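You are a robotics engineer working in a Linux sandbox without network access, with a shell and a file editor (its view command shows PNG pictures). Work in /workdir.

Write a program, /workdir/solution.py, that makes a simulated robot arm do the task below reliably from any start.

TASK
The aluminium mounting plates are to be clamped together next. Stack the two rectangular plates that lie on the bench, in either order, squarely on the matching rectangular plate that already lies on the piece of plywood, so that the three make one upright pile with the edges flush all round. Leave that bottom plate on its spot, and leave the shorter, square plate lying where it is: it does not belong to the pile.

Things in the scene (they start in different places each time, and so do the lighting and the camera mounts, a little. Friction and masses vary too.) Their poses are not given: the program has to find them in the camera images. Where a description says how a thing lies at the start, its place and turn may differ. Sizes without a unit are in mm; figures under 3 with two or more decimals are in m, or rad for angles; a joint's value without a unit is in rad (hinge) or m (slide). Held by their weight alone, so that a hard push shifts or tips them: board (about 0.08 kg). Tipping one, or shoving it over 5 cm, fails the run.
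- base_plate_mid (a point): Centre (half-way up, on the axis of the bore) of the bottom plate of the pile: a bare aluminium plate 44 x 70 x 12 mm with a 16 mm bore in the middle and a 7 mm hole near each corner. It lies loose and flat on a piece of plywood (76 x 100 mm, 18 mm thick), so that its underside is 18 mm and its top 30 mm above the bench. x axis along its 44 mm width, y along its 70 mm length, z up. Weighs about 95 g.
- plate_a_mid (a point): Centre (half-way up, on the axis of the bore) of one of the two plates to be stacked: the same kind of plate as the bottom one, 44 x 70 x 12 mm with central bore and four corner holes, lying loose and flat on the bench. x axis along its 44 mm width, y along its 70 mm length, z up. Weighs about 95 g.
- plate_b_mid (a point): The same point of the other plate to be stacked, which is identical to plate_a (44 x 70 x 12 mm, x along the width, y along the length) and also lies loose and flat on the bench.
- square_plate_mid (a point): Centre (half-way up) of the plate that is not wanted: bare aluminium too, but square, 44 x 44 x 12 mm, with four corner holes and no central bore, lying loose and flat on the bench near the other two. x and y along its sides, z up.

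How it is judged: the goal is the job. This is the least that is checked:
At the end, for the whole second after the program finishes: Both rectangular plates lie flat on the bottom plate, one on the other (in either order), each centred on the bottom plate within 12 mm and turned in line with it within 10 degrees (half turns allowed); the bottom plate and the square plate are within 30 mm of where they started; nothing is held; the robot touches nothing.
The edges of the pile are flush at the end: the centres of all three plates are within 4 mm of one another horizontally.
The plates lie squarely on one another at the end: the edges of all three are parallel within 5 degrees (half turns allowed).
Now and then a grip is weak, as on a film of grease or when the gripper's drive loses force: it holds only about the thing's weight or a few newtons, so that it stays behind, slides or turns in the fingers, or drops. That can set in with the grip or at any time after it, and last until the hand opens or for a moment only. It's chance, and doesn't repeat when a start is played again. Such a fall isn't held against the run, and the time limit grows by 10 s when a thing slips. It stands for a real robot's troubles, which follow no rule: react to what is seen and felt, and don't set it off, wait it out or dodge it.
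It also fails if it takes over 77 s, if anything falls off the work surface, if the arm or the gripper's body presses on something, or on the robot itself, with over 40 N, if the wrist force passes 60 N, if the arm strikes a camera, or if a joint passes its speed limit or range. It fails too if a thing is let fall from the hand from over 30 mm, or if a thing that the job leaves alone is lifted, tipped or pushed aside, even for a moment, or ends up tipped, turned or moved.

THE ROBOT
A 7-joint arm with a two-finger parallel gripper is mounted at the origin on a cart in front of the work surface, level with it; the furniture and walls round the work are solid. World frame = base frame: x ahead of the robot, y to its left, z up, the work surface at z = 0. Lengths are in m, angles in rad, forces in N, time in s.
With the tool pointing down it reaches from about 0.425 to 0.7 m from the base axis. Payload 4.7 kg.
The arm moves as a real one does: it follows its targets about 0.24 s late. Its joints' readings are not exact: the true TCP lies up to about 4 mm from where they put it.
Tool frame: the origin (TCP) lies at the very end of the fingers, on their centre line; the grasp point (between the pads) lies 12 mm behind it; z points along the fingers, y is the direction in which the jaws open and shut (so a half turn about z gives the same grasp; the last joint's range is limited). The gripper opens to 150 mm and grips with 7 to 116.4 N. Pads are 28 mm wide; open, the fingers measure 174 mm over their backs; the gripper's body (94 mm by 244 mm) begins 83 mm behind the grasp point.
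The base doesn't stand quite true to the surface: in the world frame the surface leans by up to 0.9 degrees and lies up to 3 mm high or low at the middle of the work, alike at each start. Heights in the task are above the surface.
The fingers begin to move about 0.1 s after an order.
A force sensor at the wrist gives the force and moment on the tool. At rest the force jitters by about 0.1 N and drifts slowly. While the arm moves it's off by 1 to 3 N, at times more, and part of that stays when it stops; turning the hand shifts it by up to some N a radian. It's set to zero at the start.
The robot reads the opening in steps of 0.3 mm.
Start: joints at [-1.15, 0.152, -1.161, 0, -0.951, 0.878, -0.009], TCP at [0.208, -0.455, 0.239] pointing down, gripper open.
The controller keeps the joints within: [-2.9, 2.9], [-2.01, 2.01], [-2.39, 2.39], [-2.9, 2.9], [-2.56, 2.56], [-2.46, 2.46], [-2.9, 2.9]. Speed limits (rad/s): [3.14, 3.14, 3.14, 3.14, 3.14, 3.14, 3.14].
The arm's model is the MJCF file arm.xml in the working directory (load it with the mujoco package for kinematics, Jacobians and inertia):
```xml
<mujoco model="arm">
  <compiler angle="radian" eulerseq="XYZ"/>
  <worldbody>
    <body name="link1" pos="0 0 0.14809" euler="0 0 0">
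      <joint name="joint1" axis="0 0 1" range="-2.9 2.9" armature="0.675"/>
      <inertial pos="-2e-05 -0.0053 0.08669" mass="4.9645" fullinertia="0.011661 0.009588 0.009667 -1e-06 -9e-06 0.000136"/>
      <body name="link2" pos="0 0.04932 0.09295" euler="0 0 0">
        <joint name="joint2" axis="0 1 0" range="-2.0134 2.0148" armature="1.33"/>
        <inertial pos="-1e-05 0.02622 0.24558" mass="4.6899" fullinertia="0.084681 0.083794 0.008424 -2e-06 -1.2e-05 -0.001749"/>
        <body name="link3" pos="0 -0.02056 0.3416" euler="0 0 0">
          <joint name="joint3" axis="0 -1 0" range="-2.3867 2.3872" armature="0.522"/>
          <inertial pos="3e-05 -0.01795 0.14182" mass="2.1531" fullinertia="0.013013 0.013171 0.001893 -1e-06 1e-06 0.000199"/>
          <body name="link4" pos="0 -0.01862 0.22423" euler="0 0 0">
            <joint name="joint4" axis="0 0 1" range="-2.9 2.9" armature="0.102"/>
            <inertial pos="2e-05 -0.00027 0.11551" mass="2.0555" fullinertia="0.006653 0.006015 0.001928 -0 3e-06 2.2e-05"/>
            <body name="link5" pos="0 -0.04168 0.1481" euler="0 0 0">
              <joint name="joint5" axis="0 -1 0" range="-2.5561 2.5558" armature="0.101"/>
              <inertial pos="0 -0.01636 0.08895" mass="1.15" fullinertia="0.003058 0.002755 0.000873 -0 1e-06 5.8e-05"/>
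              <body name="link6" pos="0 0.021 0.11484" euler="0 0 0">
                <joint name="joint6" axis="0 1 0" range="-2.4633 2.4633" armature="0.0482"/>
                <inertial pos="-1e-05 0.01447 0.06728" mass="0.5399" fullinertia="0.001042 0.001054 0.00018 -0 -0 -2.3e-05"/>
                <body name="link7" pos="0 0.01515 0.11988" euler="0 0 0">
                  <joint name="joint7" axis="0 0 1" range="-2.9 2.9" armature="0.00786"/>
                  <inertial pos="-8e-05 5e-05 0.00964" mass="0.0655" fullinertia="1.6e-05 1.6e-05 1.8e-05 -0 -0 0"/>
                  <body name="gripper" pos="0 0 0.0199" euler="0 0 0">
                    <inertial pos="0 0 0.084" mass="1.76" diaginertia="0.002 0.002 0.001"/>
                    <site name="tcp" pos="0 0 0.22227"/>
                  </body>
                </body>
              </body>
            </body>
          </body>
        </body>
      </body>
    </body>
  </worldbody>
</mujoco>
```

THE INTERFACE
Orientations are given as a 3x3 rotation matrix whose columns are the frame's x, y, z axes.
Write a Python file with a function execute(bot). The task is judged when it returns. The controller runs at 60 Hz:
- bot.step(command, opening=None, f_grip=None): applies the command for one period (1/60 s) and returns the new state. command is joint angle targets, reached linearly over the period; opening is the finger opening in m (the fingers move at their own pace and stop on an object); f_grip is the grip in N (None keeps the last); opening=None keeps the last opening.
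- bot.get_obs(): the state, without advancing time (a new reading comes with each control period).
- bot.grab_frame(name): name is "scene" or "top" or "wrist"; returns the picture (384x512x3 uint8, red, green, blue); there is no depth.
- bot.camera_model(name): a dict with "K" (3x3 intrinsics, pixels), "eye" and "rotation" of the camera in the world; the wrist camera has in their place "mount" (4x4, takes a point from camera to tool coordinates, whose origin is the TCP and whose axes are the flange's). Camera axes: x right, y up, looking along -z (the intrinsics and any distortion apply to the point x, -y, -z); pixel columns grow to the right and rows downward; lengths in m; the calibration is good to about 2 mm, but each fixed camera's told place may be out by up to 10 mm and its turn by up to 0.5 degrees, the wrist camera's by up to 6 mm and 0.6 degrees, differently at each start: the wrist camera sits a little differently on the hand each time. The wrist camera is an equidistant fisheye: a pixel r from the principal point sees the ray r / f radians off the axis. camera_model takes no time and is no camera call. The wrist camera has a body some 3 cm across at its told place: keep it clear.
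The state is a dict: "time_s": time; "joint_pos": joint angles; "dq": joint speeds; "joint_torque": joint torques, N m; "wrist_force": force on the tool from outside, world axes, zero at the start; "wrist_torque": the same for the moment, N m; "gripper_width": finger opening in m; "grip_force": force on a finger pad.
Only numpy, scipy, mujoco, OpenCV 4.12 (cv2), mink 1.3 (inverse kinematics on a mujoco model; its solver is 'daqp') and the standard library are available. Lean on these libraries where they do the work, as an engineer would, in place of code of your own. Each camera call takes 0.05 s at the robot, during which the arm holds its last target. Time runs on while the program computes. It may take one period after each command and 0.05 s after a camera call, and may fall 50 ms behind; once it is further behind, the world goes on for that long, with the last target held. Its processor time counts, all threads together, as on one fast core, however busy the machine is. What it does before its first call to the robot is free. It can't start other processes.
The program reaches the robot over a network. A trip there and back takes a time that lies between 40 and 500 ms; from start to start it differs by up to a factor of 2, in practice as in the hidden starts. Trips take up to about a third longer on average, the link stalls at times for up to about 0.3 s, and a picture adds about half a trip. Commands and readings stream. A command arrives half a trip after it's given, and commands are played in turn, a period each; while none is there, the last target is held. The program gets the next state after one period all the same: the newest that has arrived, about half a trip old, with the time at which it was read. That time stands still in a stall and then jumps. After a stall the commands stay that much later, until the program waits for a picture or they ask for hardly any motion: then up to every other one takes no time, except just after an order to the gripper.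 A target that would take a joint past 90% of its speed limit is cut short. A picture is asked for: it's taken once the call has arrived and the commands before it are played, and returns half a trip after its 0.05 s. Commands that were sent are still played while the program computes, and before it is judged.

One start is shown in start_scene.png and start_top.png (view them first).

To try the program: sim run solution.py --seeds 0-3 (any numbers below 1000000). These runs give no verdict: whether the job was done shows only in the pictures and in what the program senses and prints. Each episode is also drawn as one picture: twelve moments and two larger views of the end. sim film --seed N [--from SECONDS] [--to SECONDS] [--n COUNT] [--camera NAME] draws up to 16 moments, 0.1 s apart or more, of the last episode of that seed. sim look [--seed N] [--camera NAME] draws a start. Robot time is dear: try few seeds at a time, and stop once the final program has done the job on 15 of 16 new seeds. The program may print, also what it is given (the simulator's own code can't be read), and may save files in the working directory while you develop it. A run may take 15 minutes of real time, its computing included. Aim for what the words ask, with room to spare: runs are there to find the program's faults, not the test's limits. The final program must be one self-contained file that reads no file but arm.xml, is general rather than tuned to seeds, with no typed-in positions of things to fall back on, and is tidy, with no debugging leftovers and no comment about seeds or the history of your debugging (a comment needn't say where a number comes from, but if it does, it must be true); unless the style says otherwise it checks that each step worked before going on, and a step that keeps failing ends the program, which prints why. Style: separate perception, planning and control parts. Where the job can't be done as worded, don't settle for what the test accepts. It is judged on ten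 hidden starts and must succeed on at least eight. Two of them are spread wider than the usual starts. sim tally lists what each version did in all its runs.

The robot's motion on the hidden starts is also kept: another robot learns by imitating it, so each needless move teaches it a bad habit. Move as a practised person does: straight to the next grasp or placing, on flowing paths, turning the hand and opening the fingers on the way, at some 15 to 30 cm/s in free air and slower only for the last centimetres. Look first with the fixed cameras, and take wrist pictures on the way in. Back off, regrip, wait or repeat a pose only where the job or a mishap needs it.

View /workdir/start_scene.png

View /workdir/start_top.png

```bash
cd /workdir; ls -la; cat arm.xml | head -5; sim --help; nproc; python -V
```

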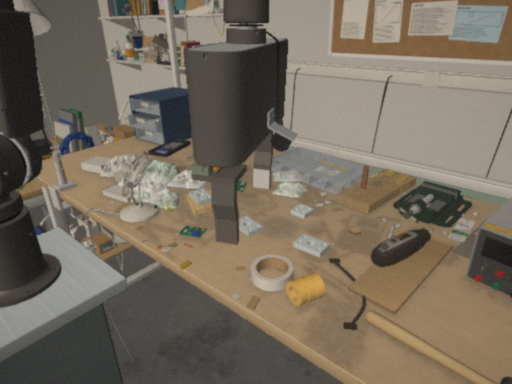

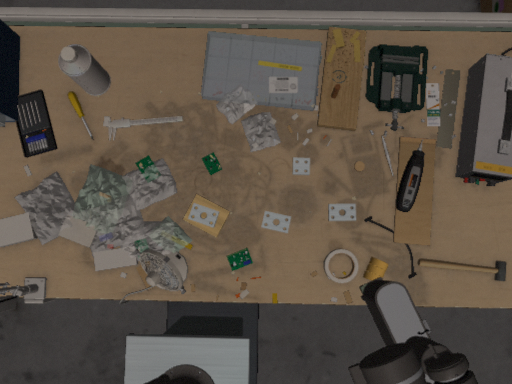

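```text
total 592
drwxr-xr-x  3 agent agent   4096 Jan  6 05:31 .
drwxr-xr-x 23 root  root    4096 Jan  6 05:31 ..
-rw-r--r--  1 agent agent   2418 Jan  1  1970 arm.xml
drwxr-xr-x  2 agent agent   4096 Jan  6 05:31 pics
-rw-r--r--  1 agent agent 305697 Jan  1  1970 start_scene.png
-rw-r--r--  1 agent agent 279441 Jan  1  1970 start_top.png
<mujoco model="arm">
  <compiler angle="radian" eulerseq="XYZ"/>
  <worldbody>
    <body name="link1" pos="0 0 0.14809" euler="0 0 0">
      <joint name="joint1" axis="0 0 1" range="-2.9 2.9" armature="0.675"/>
usage: sim [-h] {run,look,film,tally} ...

positional arguments:
  {run,look,film,tally}

options:
  -h, --help            show this help message and exit
4
Python 3.13.15
```

```bash
cd /workdir; for c in run look film tally; do sim $c --help; done; ls pics; sim tally; sim look --seed 1 --camera top; sim look --seed 1 --camera wrist
```

```text
usage: sim run [-h] [--seeds SEEDS] [--film] program

positional arguments:
  program

options:
  -h, --help     show this help message and exit
  --seeds SEEDS
  --film
usage: sim look [-h] [--seed SEED] [--camera CAMERA]

options:
  -h, --help       show this help message and exit
  --seed SEED
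  --camera CAMERA
usage: sim film [-h] [--seed SEED] [--from START] [--to STOP] [--n N]
                [--camera CAMERA]

options:
  -h, --help       show this help message and exit
  --seed SEED
  --from START
  --to STOP
  --n N
  --camera CAMERA
usage: sim tally [-h] [program]

positional arguments:
  program

options:
  -h, --help  show this help message and exit
no runs yet
picture: /workdir/pics/look_1.png
picture: /workdir/pics/look_2.png
```

View /workdir/pics/look_1.png

View /workdir/pics/look_2.png

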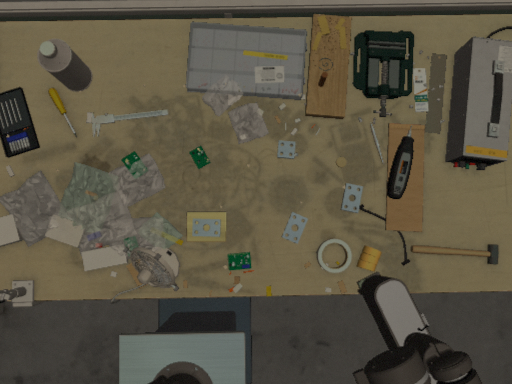

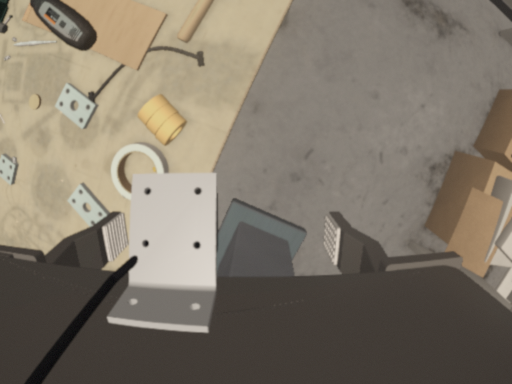

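```bash
cd /workdir; mkdir -p looks; for s in $(seq 0 23); do p=$(sim look --seed $s --camera top | sed 's/picture: //'); cp $p looks/top_$s.png; done; python -c "
import cv2,numpy as np
ims=[cv2.resize(cv2.imread(f'looks/top_{s}.png')[110:300,150:420],None,fx=1.8,fy=1.8,interpolation=cv2.INTER_CUBIC) for s in range(24)]
for k in range(2):
  cv2.imwrite(f'm{k}.png',np.vstack([np.hstack(ims[k*12+i*4:k*12+i*4+4]) for i in range(3)]))
"
```

View /workdir/m0.png

View /workdir/m1.png

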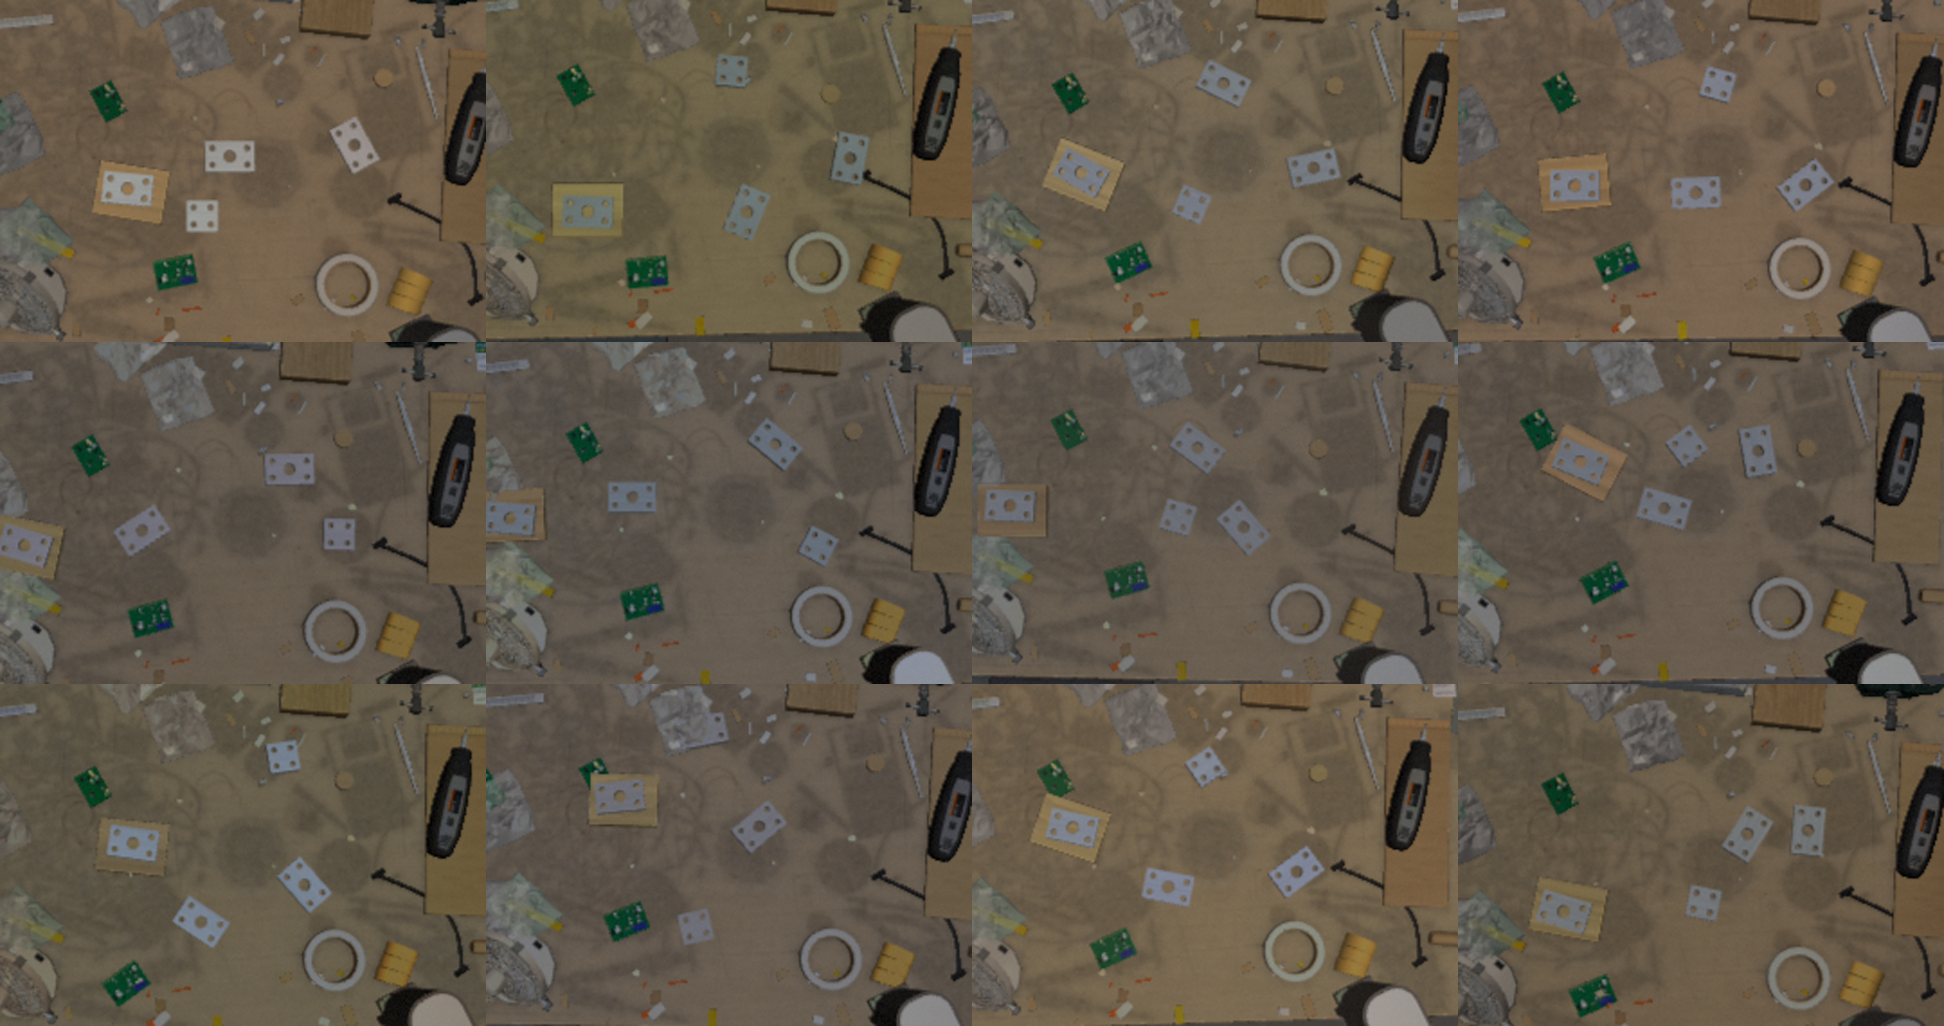

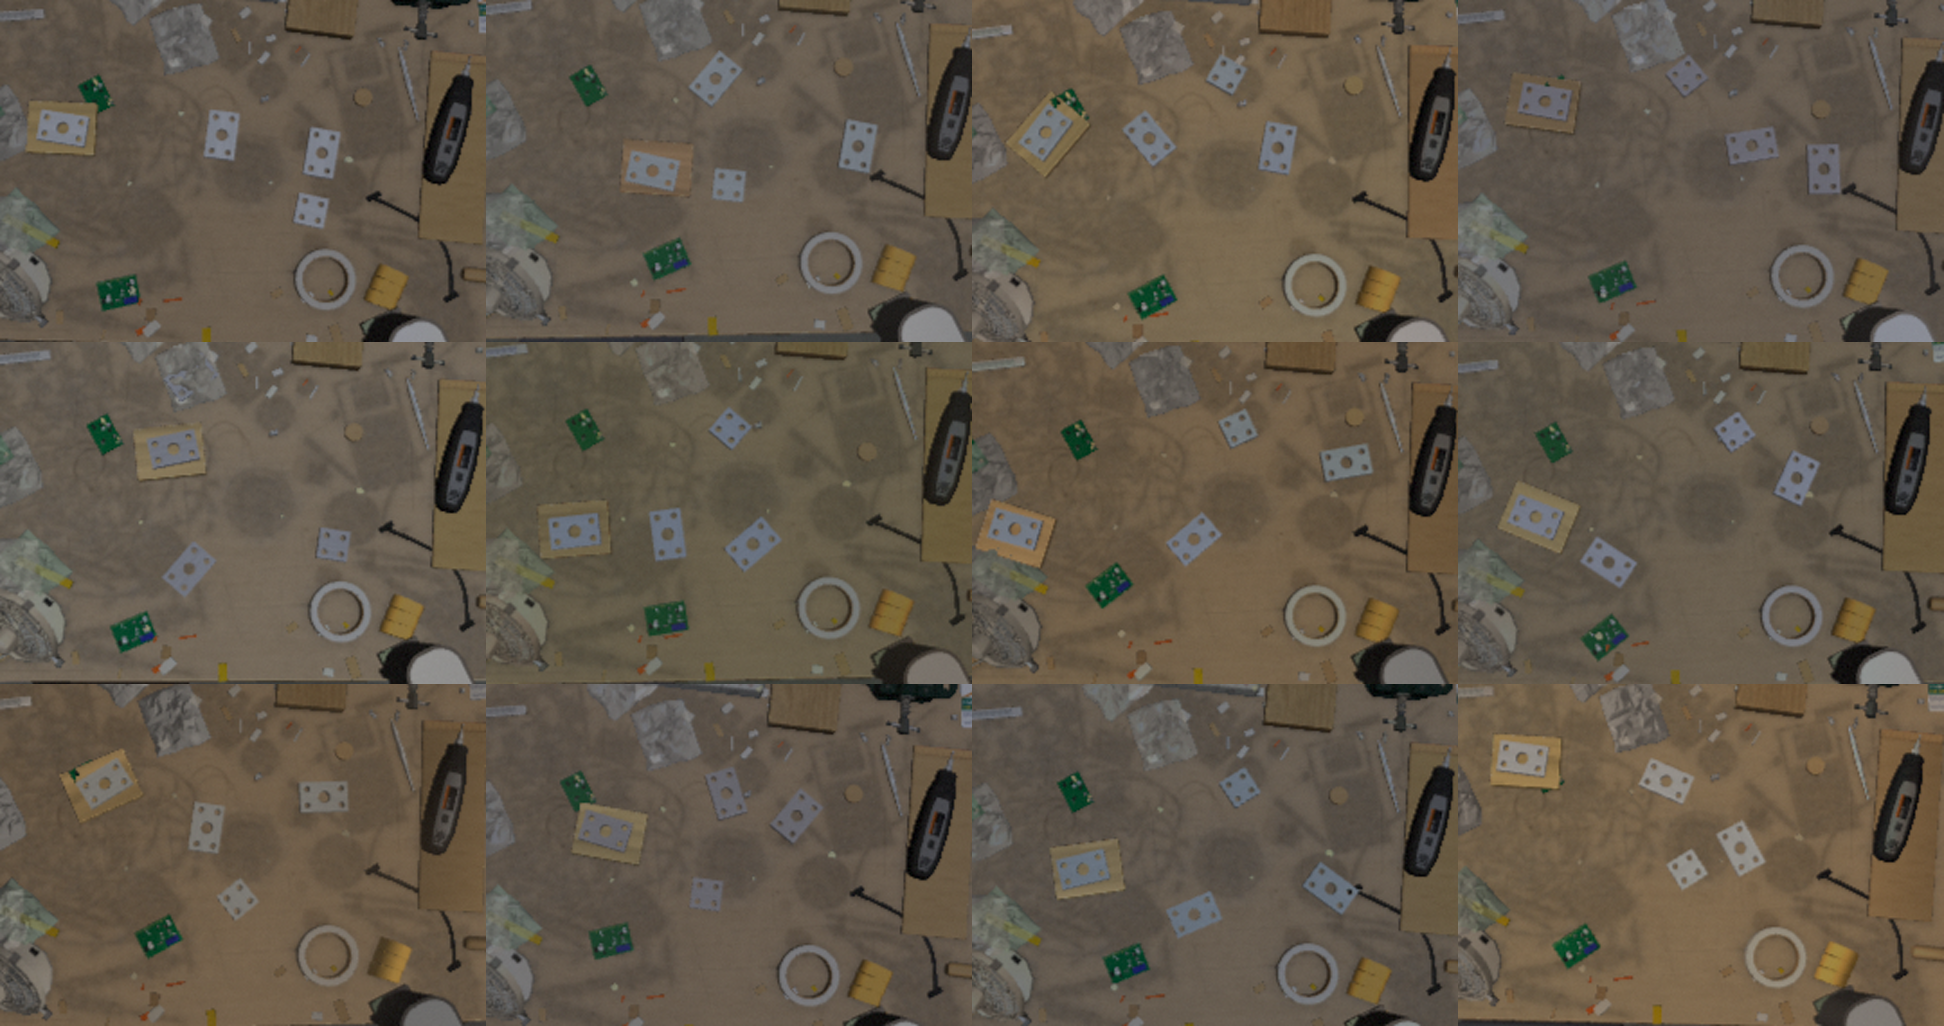

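```bash
cd /workdir; for s in 9 16; do for c in scene wrist; do p=$(sim look --seed $s --camera $c | sed 's/picture: //'); cp $p looks/${c}_$s.png; done; done; python -c "
import cv2,numpy as np
a=[cv2.resize(cv2.imread(f'looks/top_{s}.png')[90:180,210:320],None,fx=8,fy=8,interpolation=cv2.INTER_CUBIC) for s in (9,16)]
b=[cv2.resize(cv2.imread(f'looks/scene_{s}.png')[150:240,230:340],None,fx=8,fy=8,interpolation=cv2.INTER_CUBIC) for s in (9,16)]
cv2.imwrite('m0.png',cv2.convertScaleAbs(np.vstack([np.hstack(a),np.hstack(b)]),alpha=1.4))
"
time (for s in $(seq 24 119); do p=$(sim look --seed $s --camera top | sed 's/picture: //'); cp $p looks/top_$s.png; done)
```

View /workdir/m0.png

```text

real	3m31.312s
user	0m3.004s
sys	0m1.134s
```

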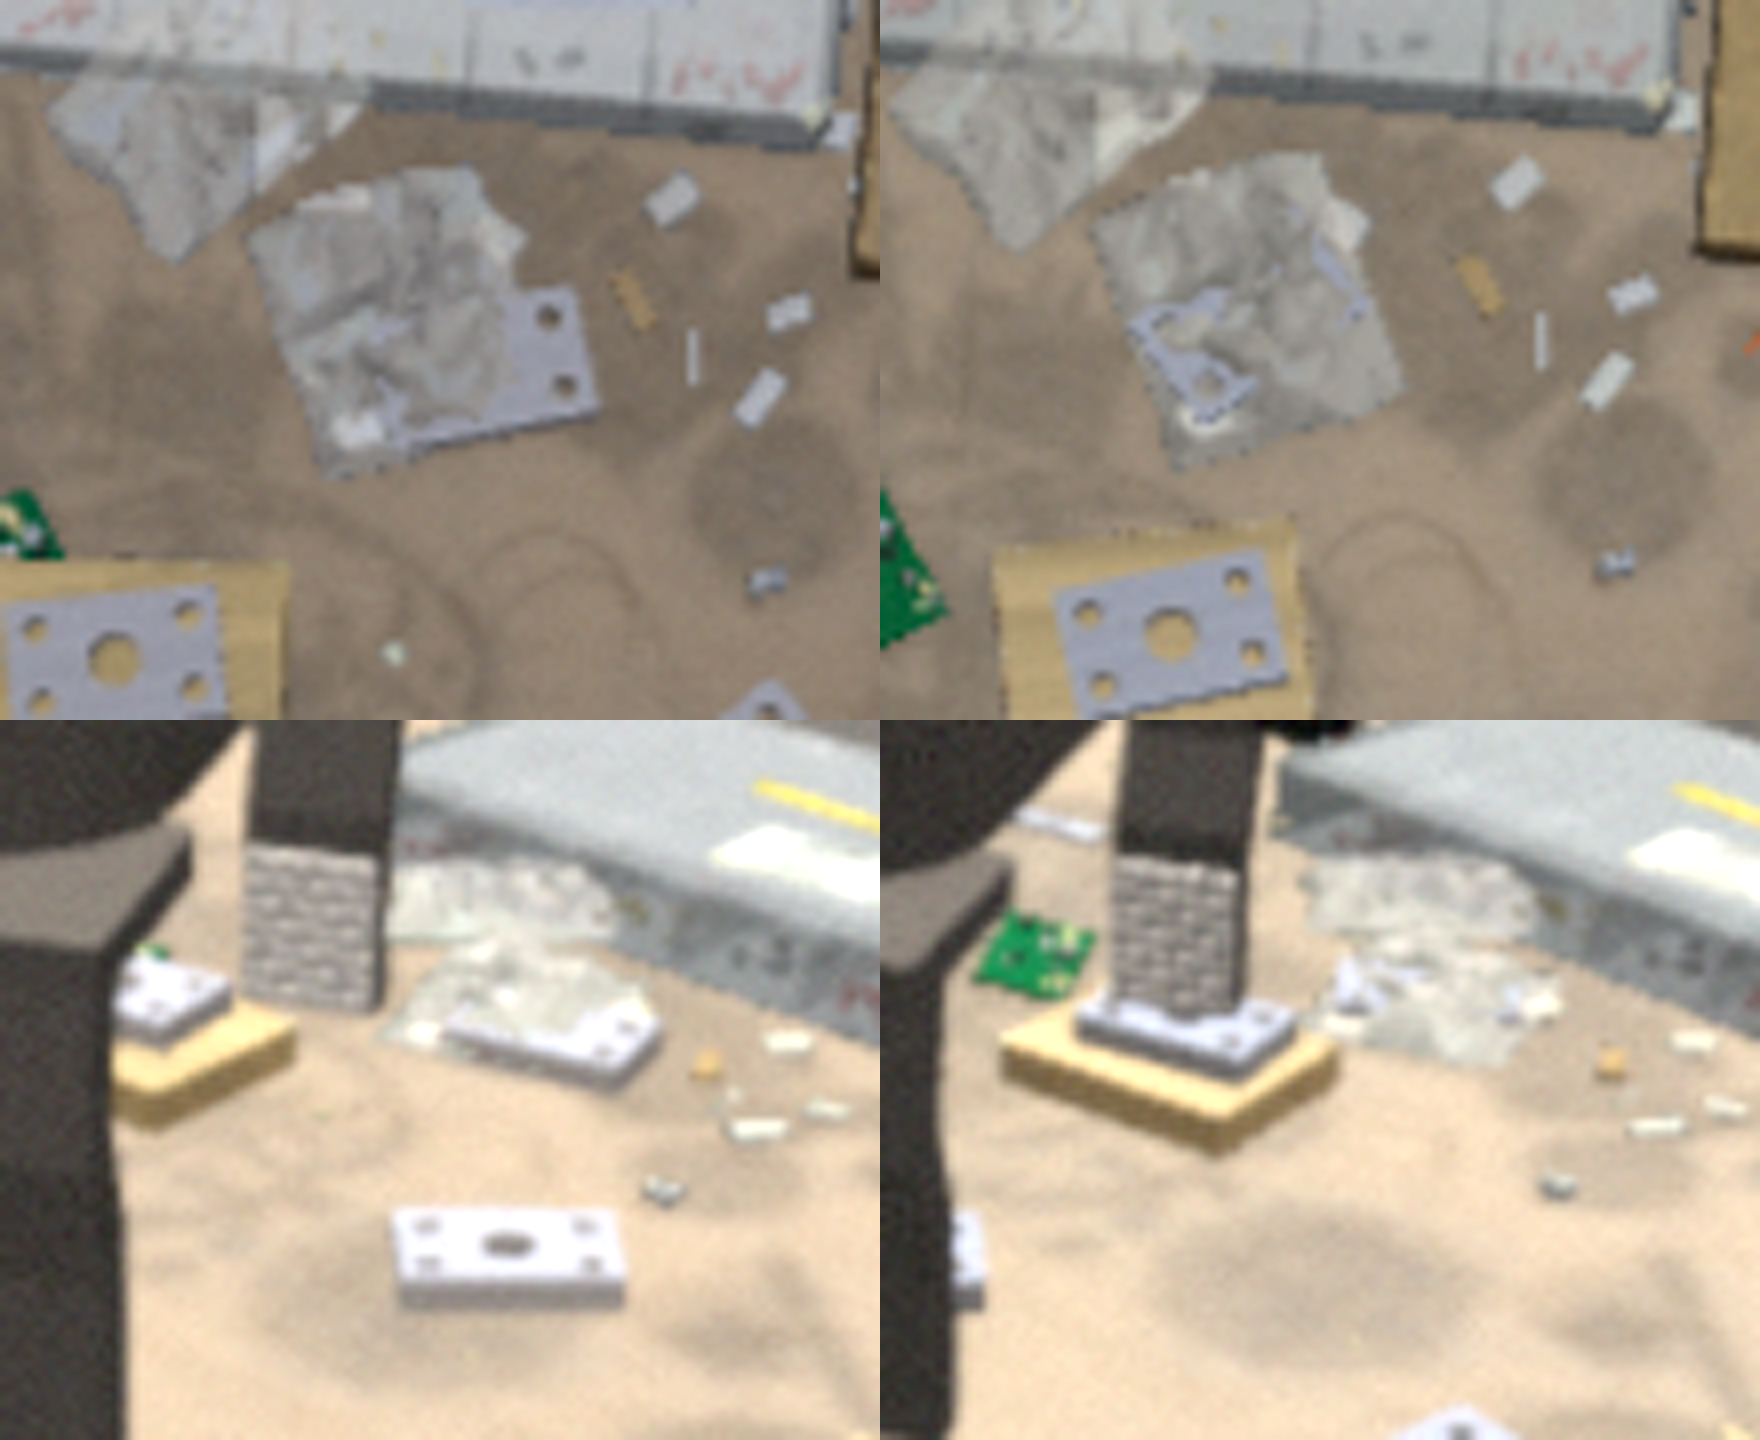

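```bash
cd /workdir; python -c "
import cv2,numpy as np
ims=[]
for s in range(24,120):
  im=cv2.convertScaleAbs(cv2.resize(cv2.imread(f'looks/top_{s}.png')[95:285,130:400],None,fx=1.2,fy=1.2,interpolation=cv2.INTER_CUBIC),alpha=1.4)
  cv2.putText(im,str(s),(2,14),0,.5,(0,255,255));ims.append(im)
for k in range(3):
  z=ims[k*36:k*36+36]
  cv2.imwrite(f'm{k}.png',np.vstack([np.hstack(z[i*6:i*6+6]) for i in range(len(z)//6)]))
"
```

View /workdir/m0.png

View /workdir/m1.png

View /workdir/m2.png

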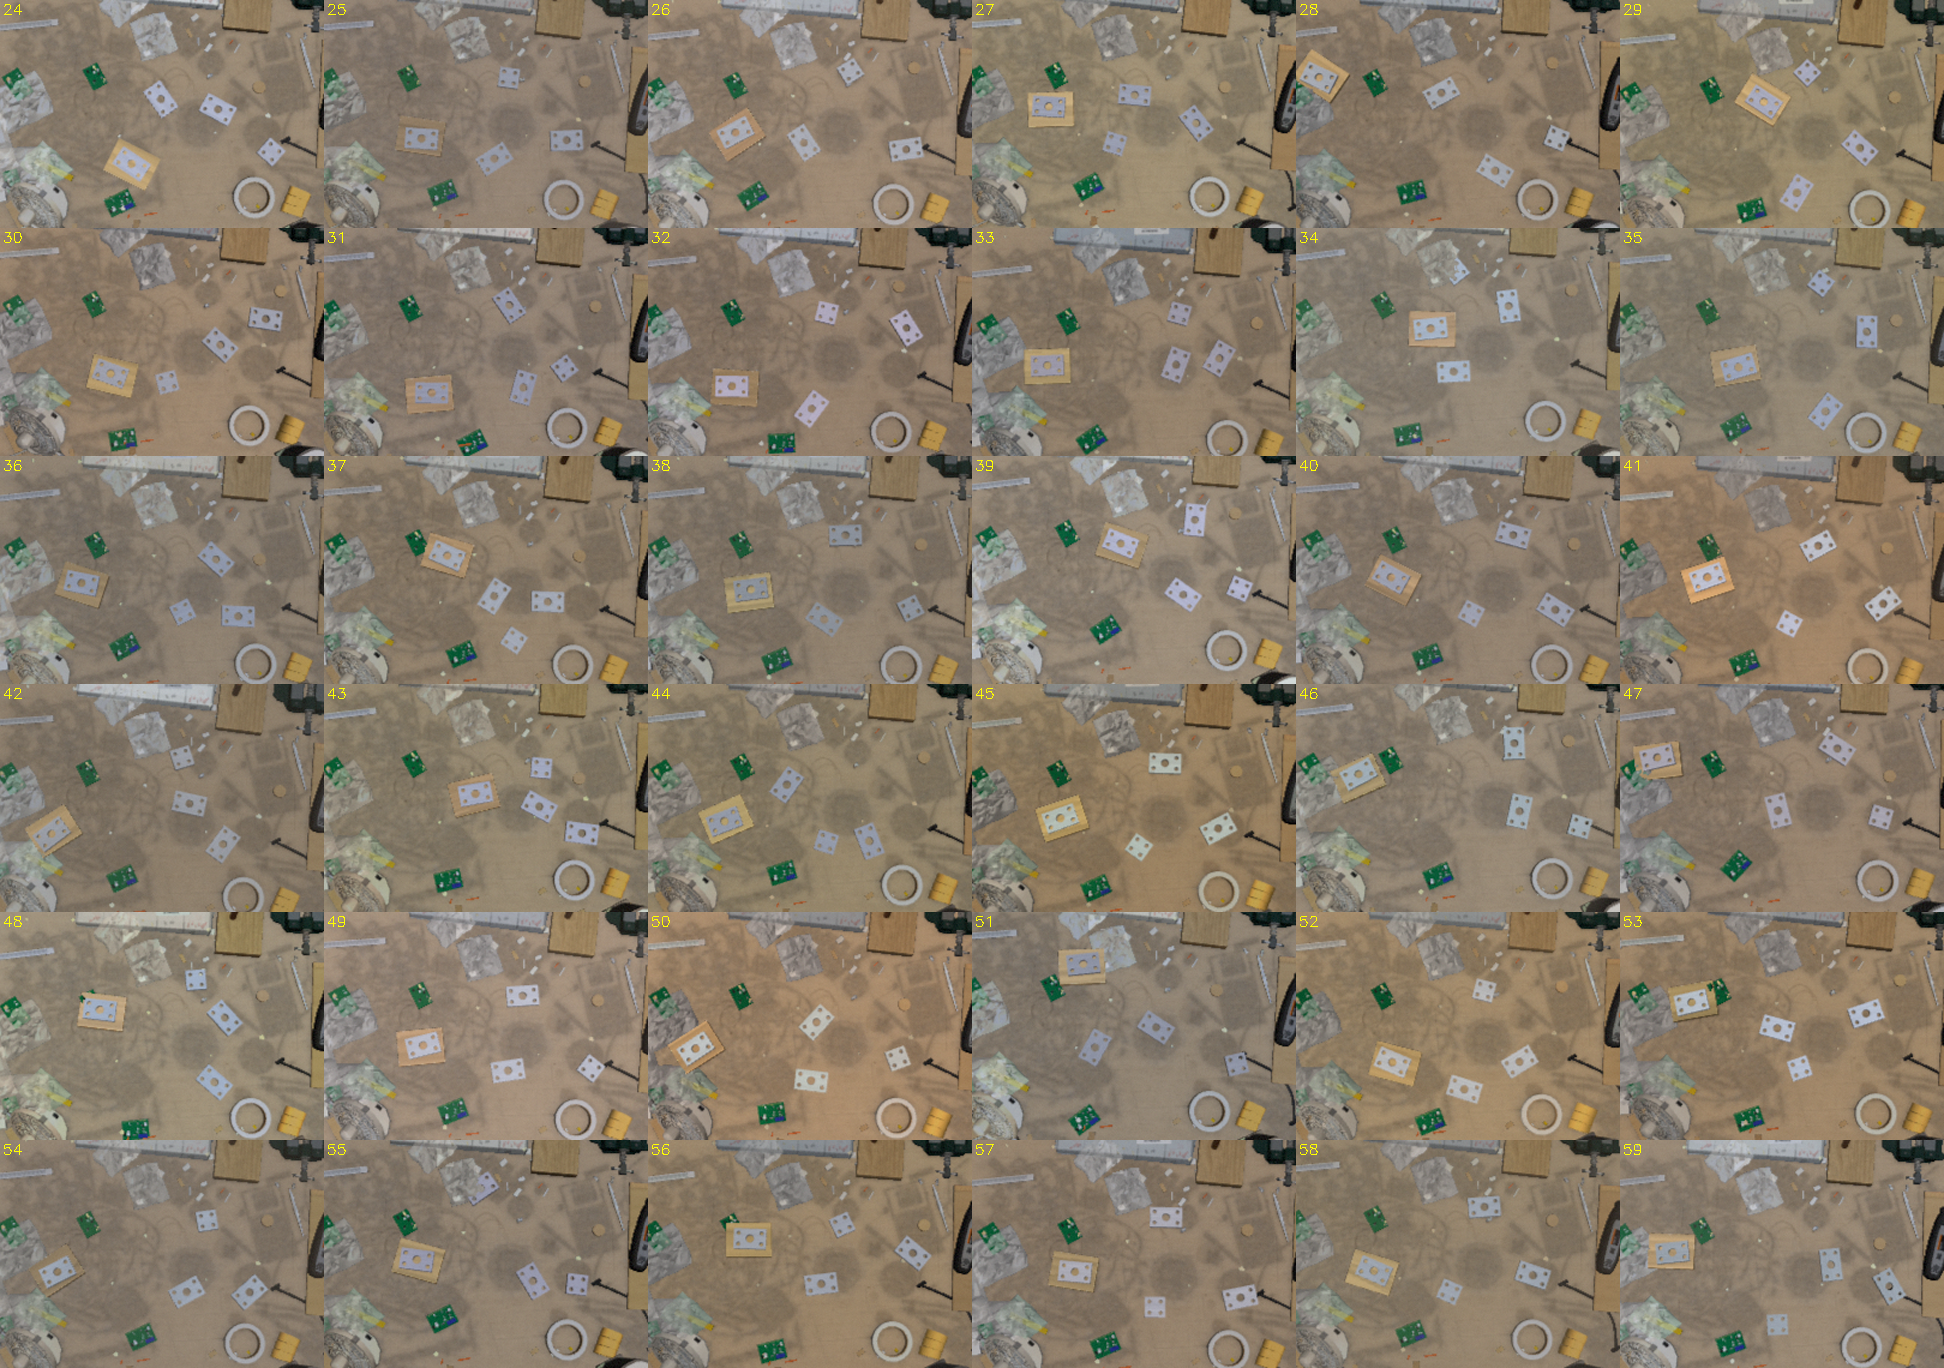

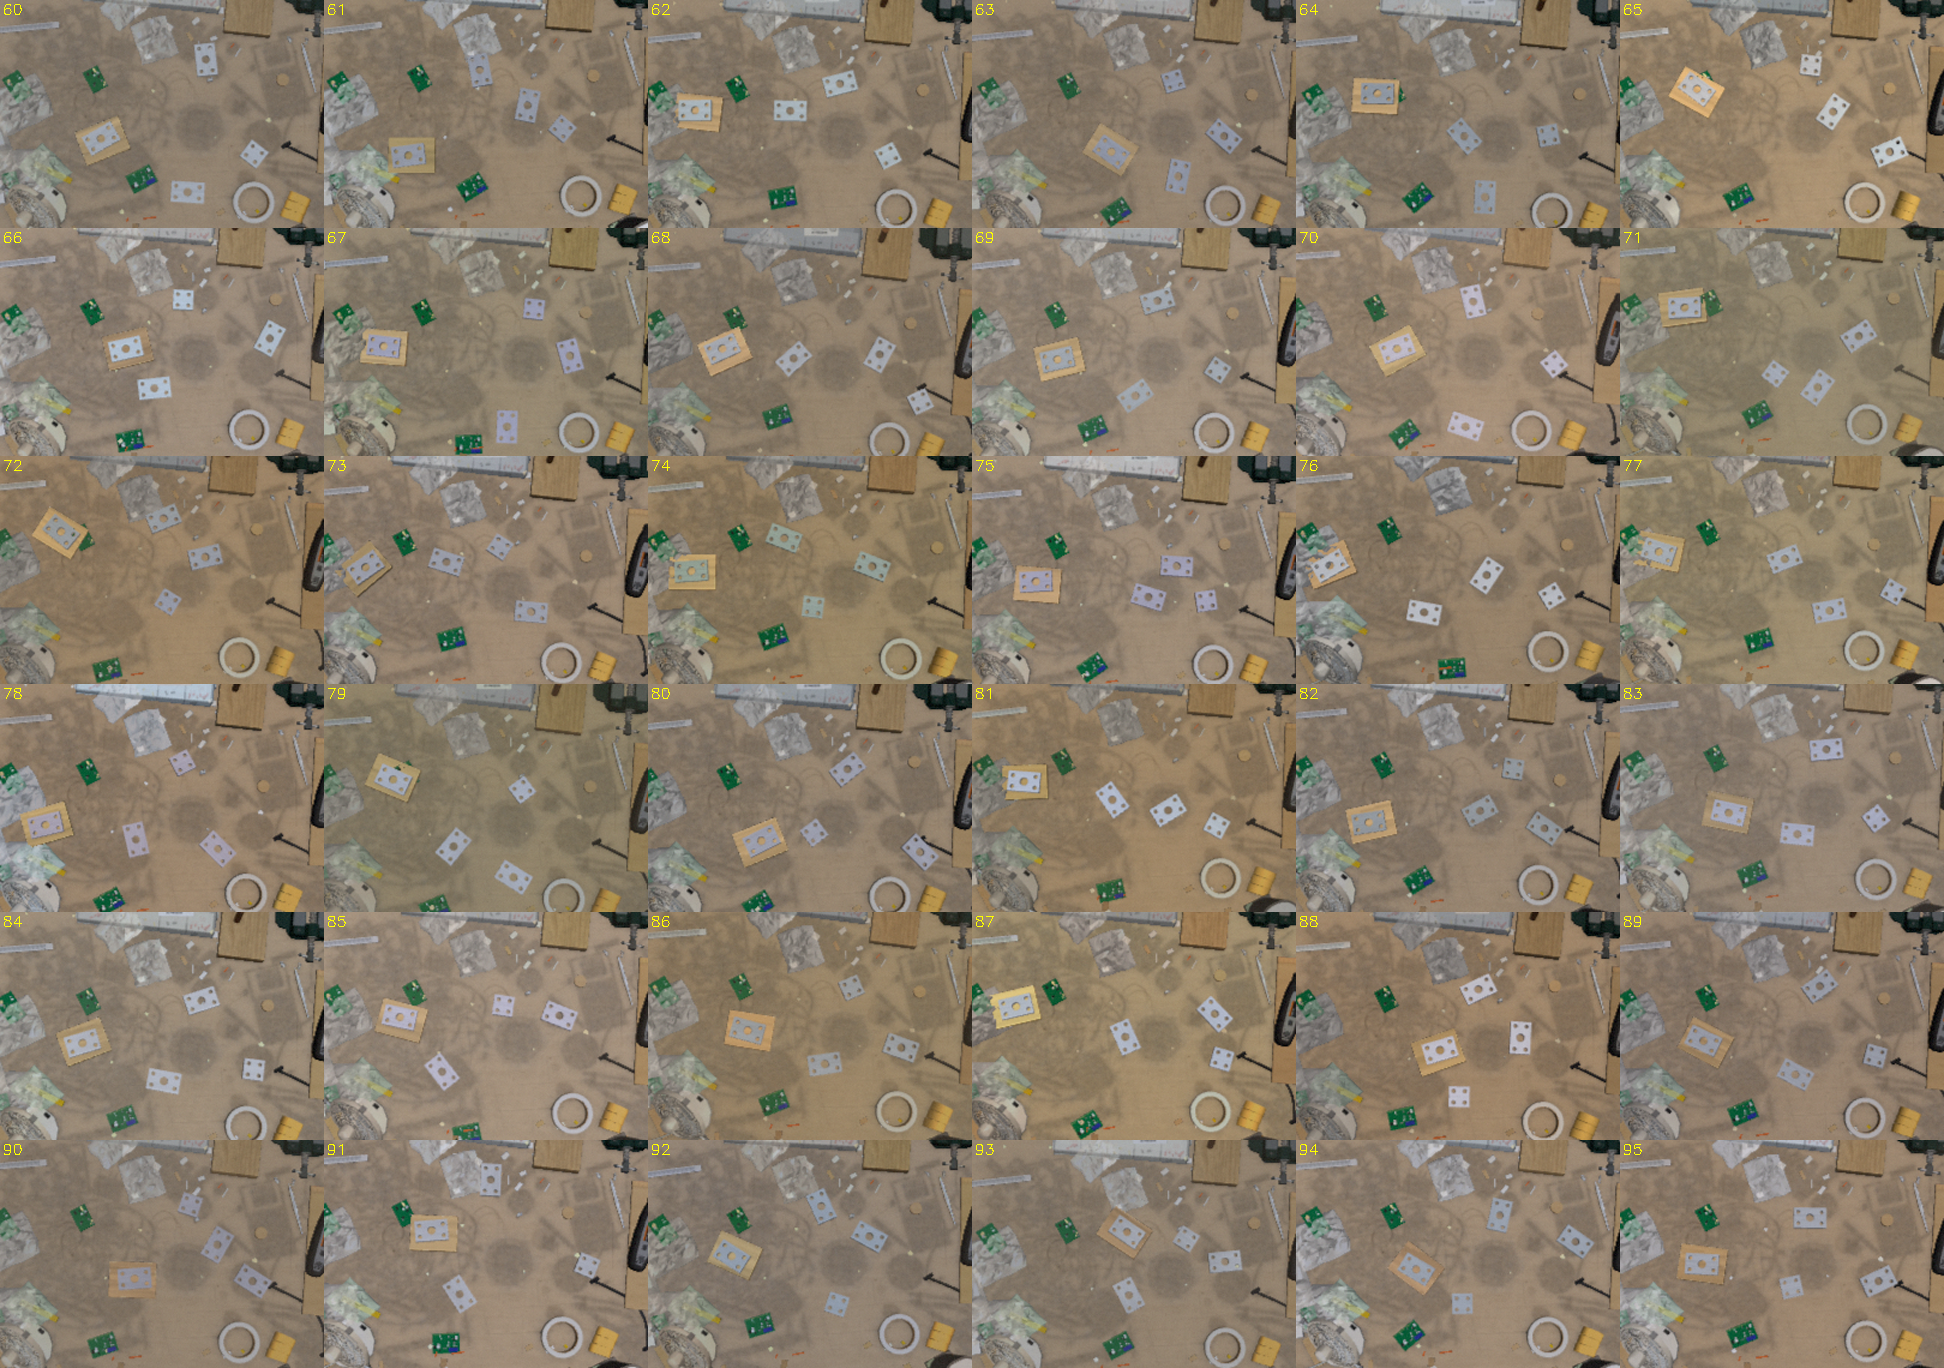

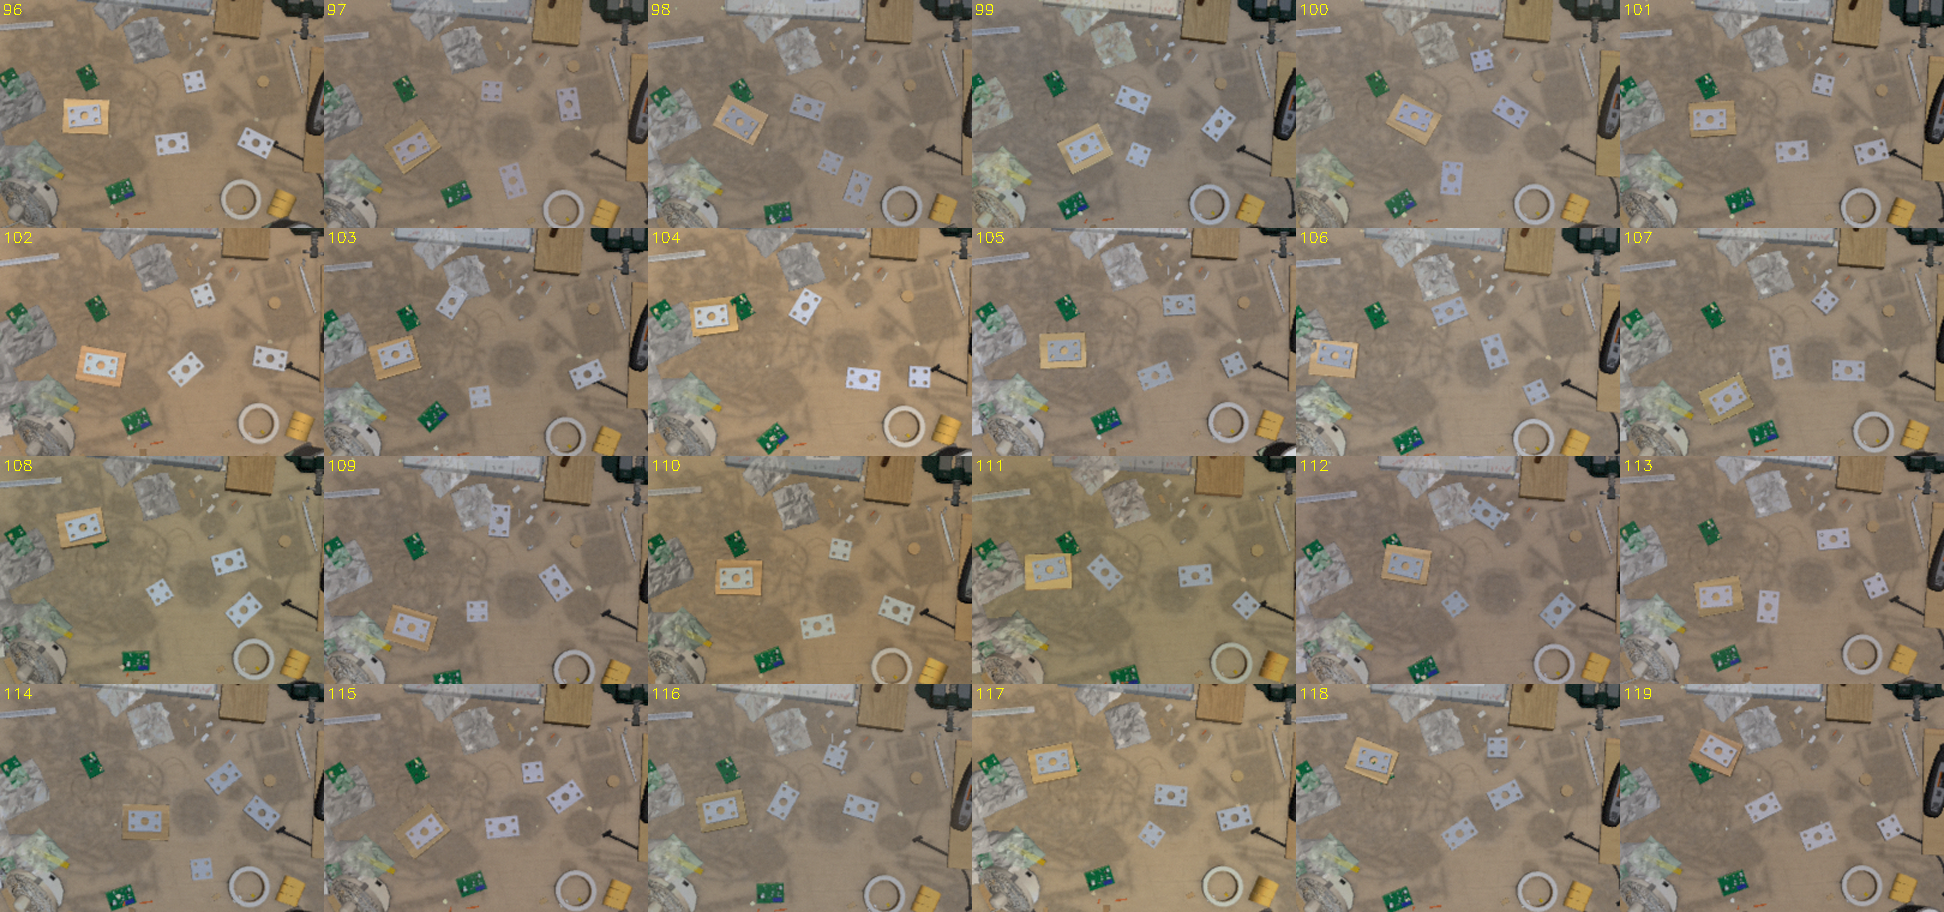

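```bash
cd /workdir; mkdir -p dev; cat > probe0.py <<'E'
import numpy as np, pickle, time
def execute(bot):
    D={'cams':{n:bot.camera_model(n) for n in('top','scene','wrist')},'im':[],'log':[]}
    print(D['cams'])
    s=bot.get_obs(); print(s); q=np.array(s['joint_pos'])
    for n in('top','scene','wrist'):
        D['im'].append(bot.grab_frame(n)); print(n,bot.get_obs()['time_s'])
    for op in (0.07,0.044):
      for i in range(60):
        s=bot.step(q,opening=op); D['log'].append(s)
      D['im'].append(bot.grab_frame('wrist'))
    print([(round(s['time_s'],2),round(s['gripper_width'],4)) for s in D['log'][::3]])
    pickle.dump(D,open('dev/p0.pkl','wb'))
E
sim run probe0.py --seeds 0
```

```text
seed 0: ran (3.97 s)
  peaks (forces smoothed over 0.04 s; joint_speed as a share of its limit): {'wrist_N': 4.48, 'joint_speed': 0.02}
  printed:
    {'top': {'K': array([[524.31723576,   0.        , 251.76263625],
           [  0.        , 524.31723576, 191.75177879],
           [  0.        ,   0.        ,   1.        ]]), 'eye': array([ 0.40955009, -0.15376589,  1.36277176]), 'rotation': array([[-1.40055407e-04,  9.95525728e-01, -9.44907701e-02],
           [-9.99988550e-01,  3.12551918e-04,  4.77514660e-03],
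           [ 4.78331456e-03,  9.44903570e-02,  9.95514285e-01]])}, 'scene': {'K': array([[363.50475887,   0.        , 258.82799848],
           [  0.        , 363.50475887, 186.84604401],
           [  0.        ,   0.        ,   1.        ]]), 'eye': array([-0.12348503, -0.78129392,  0.47500309]), 'rotation': array([[ 0.66717313,  0.35033003, -0.65738032],
           [-0.74385192,  0.26647304, -0.6129245 ],
           [-0.03955173,  0.89792037,  0.43837732]])}, 'wrist': {'K': array([[297.31863964,   0.        , 256.34922263],
           [  0.        , 297.31863964, 189.5127557 ],
           [  0.        ,   0.        ,   1.        ]]), 'mount': array([[-6.59685096e-04, -9.70389688e-01, -2.41543821e-01,
            -7.88059560e-02],
           [-9.99998990e-01,  9.44163131e-04, -1.06200910e-03,
            -2.21784647e-02],
           [ 1.25861945e-03,  2.41542876e-01, -9.70389332e-01,
            -2.02393298e-01],
           [ 0.00000000e+00,  0.00000000e+00,  0.00000000e+00,
             1.00000000e+00]])}}
    {'time_s': 0.0, 'joint_pos': array([-1.155875  ,  0.15902771, -1.17169702,  0.00445214, -0.95629861,
            0.87416518, -0.00927804]), 'dq': array([ 0.00260775, -0.01179275,  0.02727407,  0.00165293,  0.01100763,
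            0.05880502, -0.00026826]), 'joint_torque': array([  0.38468955, -28.61522821,  22.79842624,  -0.8549325 ,
             2.6933874 ,   0.06760493,   0.03546112]), 'wrist_force': array([0., 0., 0.]), 'wrist_torque': array([-0.00252094, -0.00163064, -0.00379189]), 'grip_force': 0.0, 'gripper_width': 0.149941}
    top 0.1083
    scene 0.2417
    wrist 0.375
    [(0.39, 0.1499), (0.44, 0.1499), (0.49, 0.1499), (0.54, 0.1496), (0.59, 0.1439), (0.64, 0.1347), (0.69, 0.1243), (0.74, 0.1135), (0.79, 0.1027), (0.84, 0.0916), (0.89, 0.0808), (0.94, 0.0739), (0.99, 0.0713), (1.04, 0.0704), (1.09, 0.0701), (1.14, 0.0701), (1.19, 0.0701), (1.24, 0.0701), (1.29, 0.0701), (1.34, 0.0701), (1.52, 0.0701), (1.57, 0.0701), (1.62, 0.0701), (1.68, 0.0697), (1.73, 0.064), (1.77, 0.0548), (1.82, 0.0479), (1.88, 0.0453), (1.93, 0.0444), (1.98, 0.0441), (2.02, 0.0441), (2.08, 0.0441), (2.12, 0.0441), (2.17, 0.0441), (2.23, 0.0441), (2.27, 0.0441), (2.33, 0.0441), (2.38, 0.0441), (2.42, 0.0441), (2.48, 0.0441)]
seed 0 drawn, picture: /workdir/pics/film_1_0.png
1 run
```

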